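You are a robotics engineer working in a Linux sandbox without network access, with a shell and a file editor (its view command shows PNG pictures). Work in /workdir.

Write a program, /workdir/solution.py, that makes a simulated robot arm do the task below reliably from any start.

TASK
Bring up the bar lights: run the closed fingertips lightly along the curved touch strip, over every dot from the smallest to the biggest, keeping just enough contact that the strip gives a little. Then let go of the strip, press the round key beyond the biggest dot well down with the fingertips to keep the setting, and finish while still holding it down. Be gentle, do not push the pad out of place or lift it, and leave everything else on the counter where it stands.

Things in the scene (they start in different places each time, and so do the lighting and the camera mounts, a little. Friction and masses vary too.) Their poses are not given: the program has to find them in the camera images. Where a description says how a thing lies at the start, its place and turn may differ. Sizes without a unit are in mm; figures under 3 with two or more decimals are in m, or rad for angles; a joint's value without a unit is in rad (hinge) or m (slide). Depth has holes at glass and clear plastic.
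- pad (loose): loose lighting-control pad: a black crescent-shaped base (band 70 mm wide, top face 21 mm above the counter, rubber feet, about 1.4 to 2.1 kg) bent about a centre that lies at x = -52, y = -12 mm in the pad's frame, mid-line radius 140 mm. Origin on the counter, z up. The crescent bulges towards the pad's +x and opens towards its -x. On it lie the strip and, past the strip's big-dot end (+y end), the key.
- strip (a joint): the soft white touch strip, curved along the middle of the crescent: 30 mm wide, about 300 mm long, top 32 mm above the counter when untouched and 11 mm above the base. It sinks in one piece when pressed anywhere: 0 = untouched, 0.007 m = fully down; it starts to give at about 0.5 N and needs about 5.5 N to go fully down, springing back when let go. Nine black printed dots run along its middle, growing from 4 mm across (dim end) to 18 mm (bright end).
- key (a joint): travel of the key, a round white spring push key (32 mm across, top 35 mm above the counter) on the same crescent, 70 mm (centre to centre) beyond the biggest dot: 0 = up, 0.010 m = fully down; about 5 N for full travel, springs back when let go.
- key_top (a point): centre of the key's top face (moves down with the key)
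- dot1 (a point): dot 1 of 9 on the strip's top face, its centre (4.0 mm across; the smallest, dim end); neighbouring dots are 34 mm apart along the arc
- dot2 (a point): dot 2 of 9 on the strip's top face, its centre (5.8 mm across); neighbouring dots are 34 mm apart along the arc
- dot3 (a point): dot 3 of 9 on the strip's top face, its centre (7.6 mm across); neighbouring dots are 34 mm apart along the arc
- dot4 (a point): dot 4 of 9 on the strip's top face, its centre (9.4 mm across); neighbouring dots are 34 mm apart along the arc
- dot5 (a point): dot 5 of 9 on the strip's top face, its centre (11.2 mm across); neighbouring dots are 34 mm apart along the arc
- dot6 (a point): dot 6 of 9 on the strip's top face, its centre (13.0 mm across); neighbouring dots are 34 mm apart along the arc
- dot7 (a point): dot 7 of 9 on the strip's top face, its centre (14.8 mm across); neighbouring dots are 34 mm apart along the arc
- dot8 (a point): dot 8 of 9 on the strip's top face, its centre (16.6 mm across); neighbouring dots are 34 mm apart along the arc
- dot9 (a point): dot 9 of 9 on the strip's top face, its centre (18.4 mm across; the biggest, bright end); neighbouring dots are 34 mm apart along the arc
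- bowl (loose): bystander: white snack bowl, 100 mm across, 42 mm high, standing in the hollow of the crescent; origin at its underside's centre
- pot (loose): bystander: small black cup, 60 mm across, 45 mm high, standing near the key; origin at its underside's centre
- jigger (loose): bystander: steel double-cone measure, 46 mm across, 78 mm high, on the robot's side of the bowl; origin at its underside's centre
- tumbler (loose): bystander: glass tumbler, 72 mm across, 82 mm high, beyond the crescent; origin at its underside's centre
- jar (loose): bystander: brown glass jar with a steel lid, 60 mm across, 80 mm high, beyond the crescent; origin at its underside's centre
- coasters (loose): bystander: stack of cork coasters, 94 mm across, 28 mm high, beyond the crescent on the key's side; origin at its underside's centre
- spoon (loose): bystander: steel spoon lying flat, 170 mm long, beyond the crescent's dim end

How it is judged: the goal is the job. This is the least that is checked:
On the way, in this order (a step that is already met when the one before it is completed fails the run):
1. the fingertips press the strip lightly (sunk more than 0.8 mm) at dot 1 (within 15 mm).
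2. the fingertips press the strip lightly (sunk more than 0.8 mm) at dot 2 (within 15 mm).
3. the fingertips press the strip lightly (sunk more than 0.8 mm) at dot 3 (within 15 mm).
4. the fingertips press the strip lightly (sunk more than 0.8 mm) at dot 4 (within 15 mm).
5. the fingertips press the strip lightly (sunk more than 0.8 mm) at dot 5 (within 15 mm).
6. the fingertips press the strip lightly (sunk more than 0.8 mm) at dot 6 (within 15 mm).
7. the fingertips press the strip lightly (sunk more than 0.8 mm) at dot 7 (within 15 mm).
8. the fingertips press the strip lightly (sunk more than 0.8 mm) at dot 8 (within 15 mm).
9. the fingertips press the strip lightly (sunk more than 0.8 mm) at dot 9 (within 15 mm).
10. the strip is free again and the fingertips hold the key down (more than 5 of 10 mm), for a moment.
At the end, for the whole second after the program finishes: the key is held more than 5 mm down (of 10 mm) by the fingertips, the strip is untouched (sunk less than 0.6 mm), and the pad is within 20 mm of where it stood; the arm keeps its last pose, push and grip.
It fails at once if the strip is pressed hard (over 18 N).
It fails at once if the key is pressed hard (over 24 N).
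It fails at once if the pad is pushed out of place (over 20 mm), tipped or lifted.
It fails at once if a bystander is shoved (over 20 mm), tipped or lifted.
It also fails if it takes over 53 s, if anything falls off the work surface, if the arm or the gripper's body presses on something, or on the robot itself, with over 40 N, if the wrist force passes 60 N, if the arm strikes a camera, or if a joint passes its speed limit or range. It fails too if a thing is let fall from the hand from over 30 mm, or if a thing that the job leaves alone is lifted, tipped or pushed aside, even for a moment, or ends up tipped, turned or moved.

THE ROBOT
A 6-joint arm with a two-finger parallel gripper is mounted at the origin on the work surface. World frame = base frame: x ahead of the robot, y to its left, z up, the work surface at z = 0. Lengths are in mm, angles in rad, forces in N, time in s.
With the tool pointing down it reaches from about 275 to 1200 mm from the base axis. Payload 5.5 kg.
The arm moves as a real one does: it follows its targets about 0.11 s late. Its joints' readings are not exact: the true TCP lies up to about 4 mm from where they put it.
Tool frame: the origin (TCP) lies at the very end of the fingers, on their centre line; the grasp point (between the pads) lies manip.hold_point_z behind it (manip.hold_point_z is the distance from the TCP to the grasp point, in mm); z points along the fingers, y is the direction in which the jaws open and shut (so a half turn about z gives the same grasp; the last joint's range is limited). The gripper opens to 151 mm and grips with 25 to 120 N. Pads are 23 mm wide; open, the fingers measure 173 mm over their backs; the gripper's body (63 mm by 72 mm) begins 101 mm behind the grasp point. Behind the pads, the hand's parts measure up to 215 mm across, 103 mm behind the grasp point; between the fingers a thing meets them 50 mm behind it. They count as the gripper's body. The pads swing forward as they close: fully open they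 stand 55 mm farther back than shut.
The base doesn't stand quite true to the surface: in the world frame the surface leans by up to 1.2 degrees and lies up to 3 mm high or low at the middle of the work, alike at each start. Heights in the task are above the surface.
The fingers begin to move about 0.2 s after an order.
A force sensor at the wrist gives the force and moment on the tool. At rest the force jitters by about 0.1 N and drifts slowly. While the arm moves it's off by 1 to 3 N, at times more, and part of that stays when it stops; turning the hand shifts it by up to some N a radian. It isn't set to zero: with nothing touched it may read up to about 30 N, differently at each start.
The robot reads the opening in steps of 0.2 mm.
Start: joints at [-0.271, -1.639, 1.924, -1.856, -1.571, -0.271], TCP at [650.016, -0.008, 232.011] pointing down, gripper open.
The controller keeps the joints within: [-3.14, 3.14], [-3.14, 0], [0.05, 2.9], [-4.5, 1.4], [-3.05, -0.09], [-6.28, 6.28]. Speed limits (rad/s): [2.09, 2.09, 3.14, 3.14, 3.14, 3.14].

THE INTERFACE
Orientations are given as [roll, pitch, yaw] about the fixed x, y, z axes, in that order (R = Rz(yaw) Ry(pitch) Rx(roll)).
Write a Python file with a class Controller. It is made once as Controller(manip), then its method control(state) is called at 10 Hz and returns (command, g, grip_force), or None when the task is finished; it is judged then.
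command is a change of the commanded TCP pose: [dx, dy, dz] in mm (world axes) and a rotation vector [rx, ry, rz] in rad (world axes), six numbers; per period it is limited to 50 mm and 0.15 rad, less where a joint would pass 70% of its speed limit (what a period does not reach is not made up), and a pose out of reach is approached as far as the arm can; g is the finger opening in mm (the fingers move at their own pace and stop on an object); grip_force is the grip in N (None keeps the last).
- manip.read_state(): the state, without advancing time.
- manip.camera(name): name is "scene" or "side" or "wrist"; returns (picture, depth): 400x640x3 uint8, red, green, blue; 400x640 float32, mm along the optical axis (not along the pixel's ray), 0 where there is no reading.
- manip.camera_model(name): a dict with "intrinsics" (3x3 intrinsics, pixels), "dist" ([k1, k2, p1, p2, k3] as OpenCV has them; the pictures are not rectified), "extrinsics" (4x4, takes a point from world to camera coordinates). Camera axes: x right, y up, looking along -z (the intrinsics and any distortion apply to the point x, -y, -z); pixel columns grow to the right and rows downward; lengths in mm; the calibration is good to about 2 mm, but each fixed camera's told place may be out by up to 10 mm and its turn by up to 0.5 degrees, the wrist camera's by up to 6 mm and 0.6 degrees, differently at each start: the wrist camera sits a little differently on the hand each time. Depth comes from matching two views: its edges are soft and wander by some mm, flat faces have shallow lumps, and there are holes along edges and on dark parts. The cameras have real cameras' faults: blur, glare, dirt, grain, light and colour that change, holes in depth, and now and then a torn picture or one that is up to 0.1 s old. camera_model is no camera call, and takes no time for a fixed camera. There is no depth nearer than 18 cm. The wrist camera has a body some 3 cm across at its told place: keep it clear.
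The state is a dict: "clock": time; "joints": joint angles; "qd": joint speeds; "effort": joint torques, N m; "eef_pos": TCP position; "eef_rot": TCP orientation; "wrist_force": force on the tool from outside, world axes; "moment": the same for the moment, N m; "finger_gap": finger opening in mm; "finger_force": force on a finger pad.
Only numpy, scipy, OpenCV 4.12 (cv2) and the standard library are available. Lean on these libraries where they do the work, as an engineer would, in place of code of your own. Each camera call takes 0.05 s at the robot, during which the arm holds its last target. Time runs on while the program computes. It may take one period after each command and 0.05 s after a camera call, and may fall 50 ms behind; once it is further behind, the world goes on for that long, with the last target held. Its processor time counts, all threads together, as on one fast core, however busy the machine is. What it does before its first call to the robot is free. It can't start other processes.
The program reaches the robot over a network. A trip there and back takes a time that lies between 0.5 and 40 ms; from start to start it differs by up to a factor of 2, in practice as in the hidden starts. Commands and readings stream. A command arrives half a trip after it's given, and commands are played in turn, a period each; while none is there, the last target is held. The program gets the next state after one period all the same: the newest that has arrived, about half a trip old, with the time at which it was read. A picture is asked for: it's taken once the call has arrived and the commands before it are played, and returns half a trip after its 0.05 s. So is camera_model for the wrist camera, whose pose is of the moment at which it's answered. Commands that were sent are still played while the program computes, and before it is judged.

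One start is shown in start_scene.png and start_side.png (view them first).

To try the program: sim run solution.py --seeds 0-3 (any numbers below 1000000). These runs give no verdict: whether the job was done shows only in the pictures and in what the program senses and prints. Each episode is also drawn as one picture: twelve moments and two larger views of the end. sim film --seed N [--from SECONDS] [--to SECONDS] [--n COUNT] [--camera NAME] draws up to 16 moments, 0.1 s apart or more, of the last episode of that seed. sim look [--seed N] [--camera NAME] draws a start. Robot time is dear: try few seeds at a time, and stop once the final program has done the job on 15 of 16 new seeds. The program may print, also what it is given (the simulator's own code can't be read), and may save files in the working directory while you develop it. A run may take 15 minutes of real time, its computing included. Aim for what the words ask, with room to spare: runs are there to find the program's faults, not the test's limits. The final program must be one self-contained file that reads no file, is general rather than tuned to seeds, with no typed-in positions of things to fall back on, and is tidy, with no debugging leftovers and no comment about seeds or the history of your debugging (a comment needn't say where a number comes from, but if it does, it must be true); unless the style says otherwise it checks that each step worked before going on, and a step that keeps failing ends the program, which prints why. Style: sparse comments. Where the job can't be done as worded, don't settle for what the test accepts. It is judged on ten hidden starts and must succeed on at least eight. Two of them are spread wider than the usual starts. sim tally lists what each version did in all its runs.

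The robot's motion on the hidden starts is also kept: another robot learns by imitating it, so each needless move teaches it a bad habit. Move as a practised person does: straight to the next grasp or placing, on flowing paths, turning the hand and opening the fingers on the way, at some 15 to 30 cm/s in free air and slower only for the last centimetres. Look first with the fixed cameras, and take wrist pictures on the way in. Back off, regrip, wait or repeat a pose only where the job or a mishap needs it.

View /workdir/start_scene.png

View /workdir/start_side.png

```bash
cd /workdir; ls -la; sim --help; sim run --help; sim look --help; sim film --help; nproc; python3 -V
```

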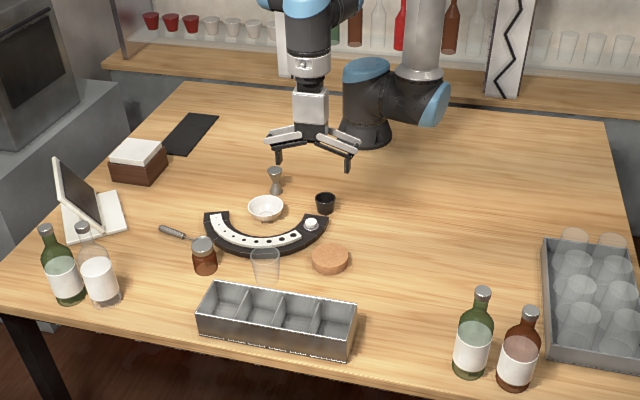

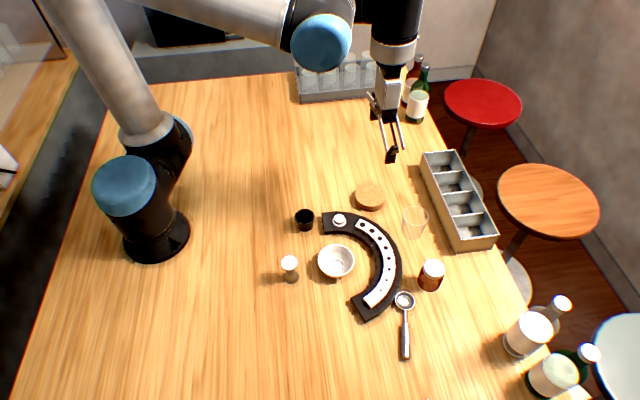

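```text
total 624
drwxr-xr-x  3 agent agent   4096 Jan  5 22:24 .
drwxr-xr-x 23 root  root    4096 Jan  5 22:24 ..
drwxr-xr-x  2 agent agent   4096 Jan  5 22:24 pics
-rw-r--r--  1 agent agent 302598 Jan  1  1970 start_scene.png
-rw-r--r--  1 agent agent 320898 Jan  1  1970 start_side.png
usage: sim [-h] {run,look,film,tally} ...

positional arguments:
  {run,look,film,tally}

options:
  -h, --help            show this help message and exit
usage: sim run [-h] [--seeds SEEDS] [--film] program

positional arguments:
  program

options:
  -h, --help     show this help message and exit
  --seeds SEEDS
  --film
usage: sim look [-h] [--seed SEED] [--camera CAMERA]

options:
  -h, --help       show this help message and exit
  --seed SEED
  --camera CAMERA
usage: sim film [-h] [--seed SEED] [--from START] [--to STOP] [--n N]
                [--camera CAMERA]

options:
  -h, --help       show this help message and exit
  --seed SEED
  --from START
  --to STOP
  --n N
  --camera CAMERA
4
Python 3.13.15
```

```bash
cd /workdir; for s in 1 2 3; do for c in scene side wrist; do sim look --seed $s --camera $c; done; done; ls pics; sim tally
```

```text
picture: /workdir/pics/look_1.png
picture: /workdir/pics/look_2.png
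picture: /workdir/pics/look_3.png
picture: /workdir/pics/look_4.png
picture: /workdir/pics/look_5.png
picture: /workdir/pics/look_6.png
picture: /workdir/pics/look_7.png
picture: /workdir/pics/look_8.png
picture: /workdir/pics/look_9.png
look_1.png
look_2.png
look_3.png
look_4.png
look_5.png
look_6.png
look_7.png
look_8.png
look_9.png
no runs yet
```

```bash
cd /workdir; python3 -c "
import cv2,numpy as np
im=[cv2.imread(f'pics/look_{i}.png') for i in range(1,10)]
print(im[0].shape)
cv2.imwrite('m.png',np.vstack([np.hstack(im[i*3:i*3+3]) for i in range(3)]))"
```

View /workdir/m.png

```text
(400, 640, 3)
```

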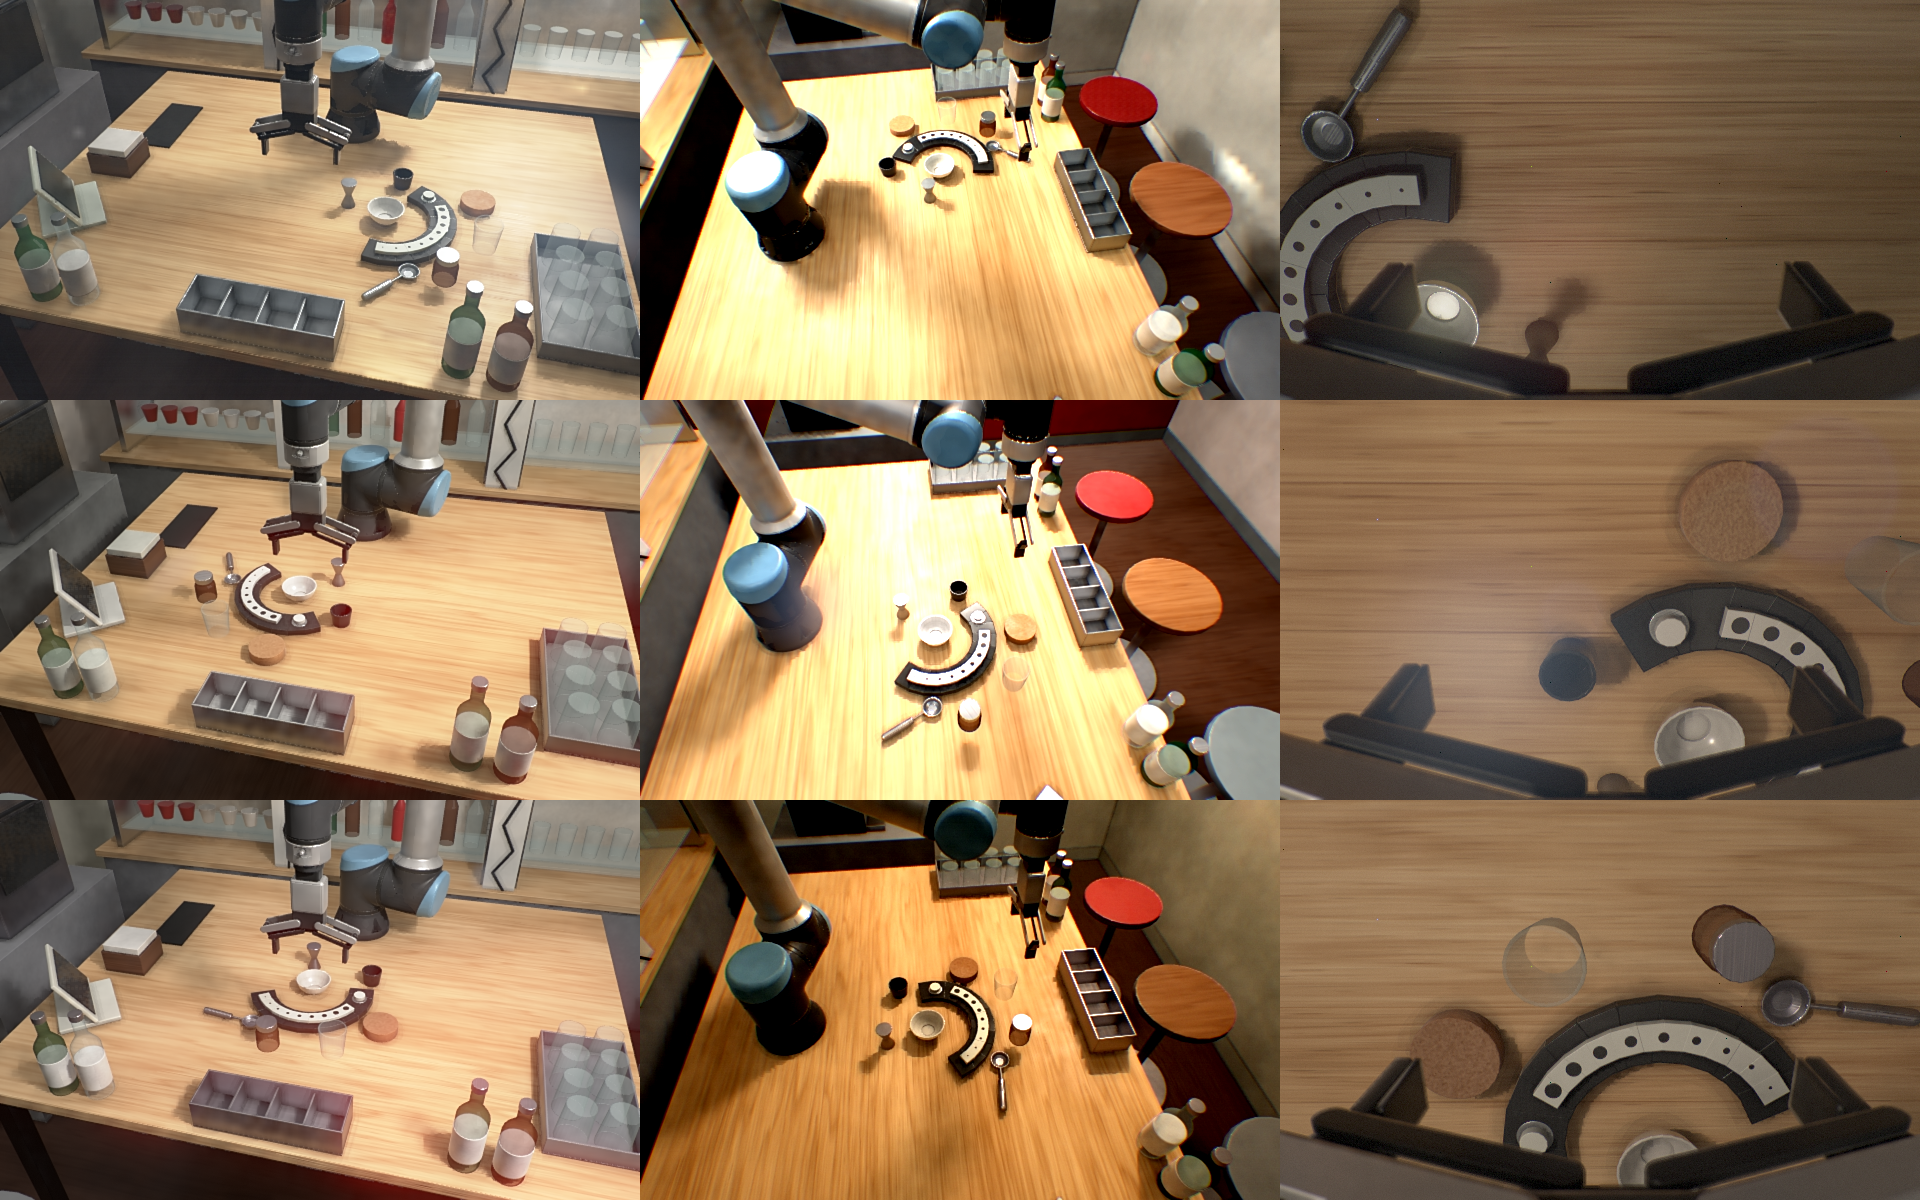

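```bash
cd /workdir; mkdir -p data; cat > grab.py <<'E'
import numpy as np, pickle, time, os
class Controller:
    def __init__(s, m):
        s.m=m; s.k=0; s.d={}
    def control(s, st):
        m=s.m
        if s.k==0:
            print(st, m.hold_point_z)
            for c in ('scene','side','wrist'):
                s.d[c]=(*m.camera(c), m.camera_model(c))
            s.d['st']=st
        s.k+=1
        if s.k%3==0: print(round(st['clock'],3), st['finger_gap'], st['eef_pos'], st['wrist_force'])
        if s.k>22:
            s.d['wrist2']=(*m.camera('wrist'), m.camera_model('wrist'))
            s.d['st2']=st
            n='data/g_%d.pkl'%(int(s.d['scene'][0].sum())%1000000)
            pickle.dump(s.d,open(n,'wb')); print(n)
            return None
        return [0]*6, 0, 25
E
time sim run grab.py --seeds 0-5; ls data
```

```text
seed 0: ran (3.81 s)
  peaks (forces smoothed over 0.04 s; joint_speed as a share of its limit): {'wrist_N': 0.25, 'joint_speed': 0.0}
  printed:
    {'clock': 0.0, 'joints': array([-0.2710234 , -1.638713  ,  1.92424438, -1.85629104, -1.57079907,
           -0.27106064]), 'qd': array([ 0.0012717 , -0.0003605 , -0.00162814, -0.00132732, -0.00063817,
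           -0.00052357]), 'effort': array([-3.27555121e-01, -3.97765883e+01, -4.73046442e+01, -4.58634745e+00,
           -7.06640434e-03,  1.25480649e-02]), 'eef_pos': array([ 6.49988089e+02, -1.49032814e-02,  2.31988294e+02]), 'eef_rot': array([-3.14158548e+00,  3.60685145e-05,  3.72475661e-05]), 'wrist_force': array([ 2.32165672,  4.32677779, -7.23871232]), 'moment': array([ 0.07978239, -0.05990018, -0.0095708 ]), 'finger_force': 0.0, 'finger_gap': 150.809} 18.0
    0.417 150.809 [ 6.50014155e+02 -2.59976498e-02  2.32001284e+02] [ 2.14706973  4.32553112 -7.31835001]
    0.717 112.808 [ 6.50023163e+02 -1.09353081e-02  2.32008135e+02] [ 2.307608    4.37184277 -7.21978195]
    1.017 59.272000000000006 [ 6.50021895e+02 -4.60304427e-03  2.32013512e+02] [ 2.24002905  4.11965487 -7.59810663]
    1.317 11.233 [ 6.50027032e+02 -2.75141886e-02  2.32023566e+02] [ 2.34079937  4.24482802 -7.44770864]
    1.617 0.0 [ 6.50002104e+02 -1.95395620e-02  2.32010541e+02] [ 2.28602513  4.11355201 -7.27833852]
    1.917 -0.0 [ 6.50013730e+02 -3.00709637e-02  2.31995541e+02] [ 2.40893916  4.21185197 -7.18496181]
    2.217 -0.0 [ 6.50020510e+02 -2.91109438e-02  2.32011853e+02] [ 2.36418818  4.32631757 -7.34246154]
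    data/g_416414.pkl
seed 1: ran (3.8 s)
  peaks (forces smoothed over 0.04 s; joint_speed as a share of its limit): {'wrist_N': 0.26, 'joint_speed': 0.0}
  printed:
    {'clock': 0.0, 'joints': array([-0.2709951 , -1.63868706,  1.92420492, -1.85631921, -1.57079108,
           -0.2709858 ]), 'qd': array([-7.90964252e-05,  5.91719002e-04, -1.34003976e-03, -5.95643701e-04,
            3.12068003e-03,  1.18083022e-03]), 'effort': array([-3.20704673e-01, -3.98180129e+01, -4.72890091e+01, -4.58165606e+00,
            2.78419572e-02,  2.93297905e-02]), 'eef_pos': array([ 6.50022382e+02, -2.72210779e-03,  2.32001788e+02]), 'eef_rot': array([-3.14158894e+00, -6.24455347e-06, -9.30170063e-06]), 'wrist_force': array([ 0.6069084 , -4.22141498, -1.86920546]), 'moment': array([-0.00651119,  0.03087651, -0.06234675]), 'finger_force': 0.0, 'finger_gap': 150.809} 18.0
    0.408 150.809 [ 6.50034445e+02 -1.09781445e-02  2.31998526e+02] [ 0.60608439 -4.19908178 -1.80334464]
    0.708 112.808 [6.50011597e+02 2.22477409e-02 2.32012817e+02] [ 0.58061973 -4.21015561 -2.03329275]
    1.008 59.272000000000006 [6.50010476e+02 1.45841284e-02 2.32003250e+02] [ 0.55578521 -4.27480989 -2.0062247 ]
    1.308 11.233 [ 6.50022898e+02 -2.63581561e-02  2.32035291e+02] [ 0.7545615  -4.19135221 -1.74158741]
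    1.608 0.0 [ 6.50024863e+02 -2.72649142e-02  2.32039970e+02] [ 0.52240404 -4.34720832 -1.96444617]
    1.908 0.0 [ 6.50039352e+02 -1.43785238e-02  2.32045151e+02] [ 0.77159548 -4.24100165 -1.74464037]
    2.208 0.0 [ 6.50027578e+02 -1.19894543e-02  2.32018377e+02] [ 0.68270158 -4.30058952 -1.80852199]
    data/g_382513.pkl
seed 2: ran (3.82 s)
  peaks (forces smoothed over 0.04 s; joint_speed as a share of its limit): {'wrist_N': 0.25, 'joint_speed': 0.0}
  printed:
    {'clock': 0.0, 'joints': array([-0.27095701, -1.6386861 ,  1.92422312, -1.85629368, -1.57082187,
           -0.2709631 ]), 'qd': array([-0.00032269, -0.00062786,  0.00157018,  0.00019043,  0.00217419,
           -0.00195989]), 'effort': array([-3.27441637e-01, -3.98458590e+01, -4.73058787e+01, -4.58697721e+00,
           -4.19995955e-03, -2.28435270e-02]), 'eef_pos': array([6.49999473e+02, 1.56260776e-02, 2.31985964e+02]), 'eef_rot': array([3.14157867e+00, 4.50597399e-05, 6.08406971e-06]), 'wrist_force': array([-0.17479521, -1.52922294, -6.23776752]), 'moment': array([ 0.10743835, -0.0100555 ,  0.00033717]), 'finger_force': 0.0, 'finger_gap': 150.809} 18.0
    0.417 150.809 [ 6.50025202e+02 -4.02731384e-04  2.32021127e+02] [-0.009565   -1.51475008 -6.33022104]
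    0.717 112.808 [ 6.50054355e+02 -1.34007976e-02  2.32047278e+02] [-0.36245484 -1.47798199 -6.5482115 ]
    1.017 59.272000000000006 [ 6.50012343e+02 -5.87231461e-03  2.32044306e+02] [ 0.08643273 -1.56395486 -6.25080219]
    1.317 11.233 [ 6.50010733e+02 -2.12117868e-02  2.32011190e+02] [-0.50868113 -1.49699414 -6.08522168]
    1.617 0.0 [6.50019672e+02 2.44496324e-02 2.32002943e+02] [-0.0852975  -1.60036806 -6.24918926]
    1.917 -0.0 [ 6.50022675e+02 -1.73555951e-02  2.32014241e+02] [-0.20328179 -1.55568736 -6.15781364]
    2.217 -0.0 [ 6.50024581e+02 -2.31818437e-02  2.32035065e+02] [-0.20070386 -1.55419624 -6.10577976]
    data/g_255093.pkl
seed 3: ran (3.77 s)
  peaks (forces smoothed over 0.04 s; joint_speed as a share of its limit): {'wrist_N': 0.26, 'joint_speed': 0.0}
  printed:
    {'clock': 0.0, 'joints': array([-0.27098446, -1.63869119,  1.92419486, -1.8562969 , -1.570753  ,
           -0.27100071]), 'qd': array([-0.00064438,  0.00122336,  0.00054178,  0.00057927,  0.00060469,
           -0.00150117]), 'effort': array([-3.53881581e-01, -3.98926432e+01, -4.73129956e+01, -4.55153611e+00,
            1.07071162e-02, -4.61825228e-03]), 'eef_pos': array([6.50023097e+02, 1.97986183e-02, 2.32008414e+02]), 'eef_rot': array([-3.14155007e+00, -8.61054346e-06,  1.62504770e-05]), 'wrist_force': array([2.07162369, 0.0596094 , 0.32616377]), 'moment': array([-0.00459414, -0.02833797,  0.00766347]), 'finger_force': 0.0, 'finger_gap': 150.809} 18.0
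    0.392 150.809 [6.49989242e+02 1.22765408e-02 2.31990714e+02] [2.04978912 0.05327404 0.47209001]
    0.692 111.374 [6.50012854e+02 9.34379873e-03 2.32040922e+02] [ 2.01705813 -0.02052173  0.4100923 ]
    0.992 57.838 [6.50012499e+02 5.09593599e-03 2.32008700e+02] [ 2.18876847 -0.27059175  0.07522286]
    1.292 9.799000000000001 [6.50009255e+02 1.29020461e-02 2.32015211e+02] [ 2.00295931 -0.05828157  0.23038377]
    1.592 0.0 [ 6.50000617e+02 -1.66492639e-02  2.31974137e+02] [ 2.03172323 -0.06971908  0.43410273]
    1.892 0.0 [ 6.50004889e+02 -1.86170882e-02  2.31996581e+02] [ 1.94517949 -0.06220302  0.30441091]
    2.192 0.0 [ 6.50003135e+02 -8.15502343e-03  2.32013739e+02] [2.05944092 0.17915033 0.25174352]
    data/g_952002.pkl
seed 4: ran (3.77 s)
  peaks (forces smoothed over 0.04 s; joint_speed as a share of its limit): {'wrist_N': 0.26, 'joint_speed': 0.0}
  printed:
    {'clock': 0.0, 'joints': array([-0.27098843, -1.63868587,  1.92421513, -1.85627421, -1.57078518,
           -0.27100264]), 'qd': array([ 8.14161560e-05,  7.09935297e-04, -2.27599429e-04, -1.38626649e-03,
            8.90072226e-05, -5.89146355e-05]), 'effort': array([-3.32950852e-01, -3.98703696e+01, -4.73131371e+01, -4.57444973e+00,
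           -3.24514699e-02, -1.73749031e-02]), 'eef_pos': array([6.50000225e+02, 1.02172927e-02, 2.31988824e+02]), 'eef_rot': array([-3.14156816e+00,  4.65174298e-05,  1.42056183e-05]), 'wrist_force': array([-5.23285297, -0.49946841, -1.54733458]), 'moment': array([-0.00402091,  0.14344992, -0.02288687]), 'finger_force': 0.0, 'finger_gap': 150.809} 18.0
    0.392 150.809 [ 6.50006426e+02 -1.61787952e-02  2.32008208e+02] [-5.38245636 -0.62841132 -1.61650135]
    0.692 111.374 [ 6.50019710e+02 -1.50341223e-02  2.32012535e+02] [-5.29591355 -0.51492254 -1.65134877]
    0.992 57.838 [ 6.50003810e+02 -2.08163289e-02  2.31966484e+02] [-5.37208907 -0.39041737 -1.68829464]
    1.292 9.799000000000001 [ 6.50015040e+02 -2.66523657e-02  2.32004965e+02] [-4.97360723 -0.45510703 -1.68386205]
    1.592 0.0 [ 6.50022656e+02 -2.66280726e-02  2.32011519e+02] [-5.00421811 -0.34286258 -1.80746022]
    1.892 0.0 [ 6.50009164e+02 -2.75665958e-03  2.32003398e+02] [-5.27614514 -0.50900597 -1.61892034]
    2.192 0.0 [ 6.50029853e+02 -1.38871287e-02  2.32037777e+02] [-5.19746647 -0.43912253 -1.61974994]
    data/g_701036.pkl
seed 5: ran (3.78 s)
  peaks (forces smoothed over 0.04 s; joint_speed as a share of its limit): {'wrist_N': 0.24, 'joint_speed': 0.0}
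  printed:
    {'clock': 0.0, 'joints': array([-0.27098232, -1.63871588,  1.92420777, -1.85634005, -1.5707798 ,
           -0.27103819]), 'qd': array([ 0.00082569,  0.00230892, -0.00062431, -0.00225779,  0.00159261,
           -0.00055428]), 'effort': array([-3.29826126e-01, -3.99282678e+01, -4.73447783e+01, -4.55988954e+00,
           -4.09301168e-02,  1.46191699e-02]), 'eef_pos': array([6.50028660e+02, 8.51678129e-03, 2.32020430e+02]), 'eef_rot': array([-3.14159061e+00, -5.43571425e-05,  5.58665671e-05]), 'wrist_force': array([ 0.93376351, -5.06865482, -1.0114503 ]), 'moment': array([-0.3521476 , -0.08334322,  0.0859229 ]), 'finger_force': 0.0, 'finger_gap': 150.809} 18.0
    0.392 150.809 [ 6.50000859e+02 -7.29821540e-03  2.31981624e+02] [ 0.71968436 -4.79890813 -0.92572998]
    0.692 112.808 [ 6.50017233e+02 -1.29132204e-02  2.32010684e+02] [ 0.94102086 -5.16794414 -0.86221989]
    0.992 59.272000000000006 [6.50034036e+02 1.22369399e-02 2.32031643e+02] [ 1.10701098 -5.02857384 -0.95238136]
    1.292 11.233 [ 6.50006983e+02 -1.08224689e-02  2.31981227e+02] [ 0.92737761 -5.08659228 -1.02729256]
    1.592 0.0 [6.50029565e+02 3.10448472e-02 2.31998354e+02] [ 0.89056741 -5.11081414 -1.18346746]
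    1.892 -0.0 [ 6.50037263e+02 -3.57901711e-02  2.32033789e+02] [ 0.699479   -5.12190314 -0.99930269]
    2.192 0.0 [ 6.50029820e+02 -2.19416058e-02  2.32041953e+02] [ 0.95518546 -5.15080452 -1.08958201]
    data/g_809072.pkl
seed 0 drawn, picture: /workdir/pics/film_6_0.png
seed 1 drawn, picture: /workdir/pics/film_6_1.png
seed 2 drawn, picture: /workdir/pics/film_6_2.png
seed 3 drawn, picture: /workdir/pics/film_6_3.png
seed 4 drawn, picture: /workdir/pics/film_6_4.png
seed 5 drawn, picture: /workdir/pics/film_6_5.png
6 run
g_255093.pkl
g_382513.pkl
g_416414.pkl
g_701036.pkl
g_809072.pkl
g_952002.pkl

real	0m18.971s
user	0m0.030s
sys	0m0.013s
```

```bash
cd /workdir; i=0; for n in 416414 382513 255093 952002 701036 809072; do mv data/g_$n.pkl data/s$i.pkl; i=$((i+1)); done
cat > v.py <<'E'
import pickle,numpy as np,cv2
np.set_printoptions(precision=3,suppress=True,linewidth=150)
def cloud(d,m):
    u,v=np.meshgrid(np.arange(640),np.arange(400))
    n=cv2.undistortPoints(np.dstack([u,v]).reshape(-1,1,2).astype(np.float32),np.array(m['intrinsics']),np.array(m['dist'])).reshape(400,640,2)
    P=np.dstack([n[...,0]*d,-n[...,1]*d,-d]); T=np.linalg.inv(m['extrinsics'])
    return P@T[:3,:3].T+T[:3,3]
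rows=[]
for s in (0,4):
    D=pickle.load(open(f'data/s{s}.pkl','rb'))
    a=[];b=[]
    for c in('scene','side','wrist2'):
        im,d,m=D[c]
        print(c,m['intrinsics'],m['dist'],np.linalg.inv(m['extrinsics']),sep='\n')
        z=cloud(d,m)[...,2]
        h=cv2.applyColorMap(np.clip((z+15)*255/75,0,255).astype(np.uint8),cv2.COLORMAP_TURBO);h[d==0]=0
        a.append(im[...,::-1]);b.append(h)
    rows+=[np.hstack(a),np.hstack(b)]
cv2.imwrite('m.png',np.vstack(rows))
E
python3 v.py
```

View /workdir/m.png

```text
scene
[[590.    0.  324.4]
 [  0.  590.  206.8]
 [  0.    0.    1. ]]
[0. 0. 0. 0. 0.]
[[  -0.25    -0.591    0.767 1710.703]
 [   0.968   -0.166    0.188  318.621]
 [   0.016    0.789    0.614 1023.412]
 [   0.       0.       0.       1.   ]]
side
[[382.3   0.  320.9]
 [  0.  382.3 198.3]
 [  0.    0.    1. ]]
[0. 0. 0. 0. 0.]
[[   0.994    0.088   -0.066  435.382]
 [  -0.109    0.768   -0.631 -713.951]
 [  -0.005    0.634    0.773  926.533]
 [   0.       0.       0.       1.   ]]
wrist2
[[461.42   0.   320.74]
 [  0.   461.4  205.12]
 [  0.     0.     1.  ]]
[ 0.005 -0.047 -0.    -0.     0.032]
[[ -0.      0.934   0.358 746.931]
 [ -1.     -0.     -0.      2.963]
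 [  0.     -0.358   0.934 453.695]
 [  0.      0.      0.      1.   ]]
scene
[[590.    0.  324.4]
 [  0.  590.  206.8]
 [  0.    0.    1. ]]
[0. 0. 0. 0. 0.]
[[  -0.24    -0.58     0.778 1726.319]
 [   0.971   -0.143    0.193  337.396]
 [  -0.001    0.802    0.597 1009.84 ]
 [   0.       0.       0.       1.   ]]
side
[[382.3   0.  320.9]
 [  0.  382.3 198.3]
 [  0.    0.    1. ]]
[0. 0. 0. 0. 0.]
[[   0.998    0.048   -0.028  450.681]
 [  -0.055    0.777   -0.627 -728.694]
 [  -0.008    0.628    0.778  955.93 ]
 [   0.       0.       0.       1.   ]]
wrist2
[[461.42   0.   320.74]
 [  0.   461.4  205.12]
 [  0.     0.     1.  ]]
[ 0.005 -0.047 -0.    -0.     0.032]
[[ -0.      0.934   0.358 746.933]
 [ -1.     -0.     -0.      2.975]
 [  0.     -0.358   0.934 453.694]
 [  0.      0.      0.      1.   ]]
```

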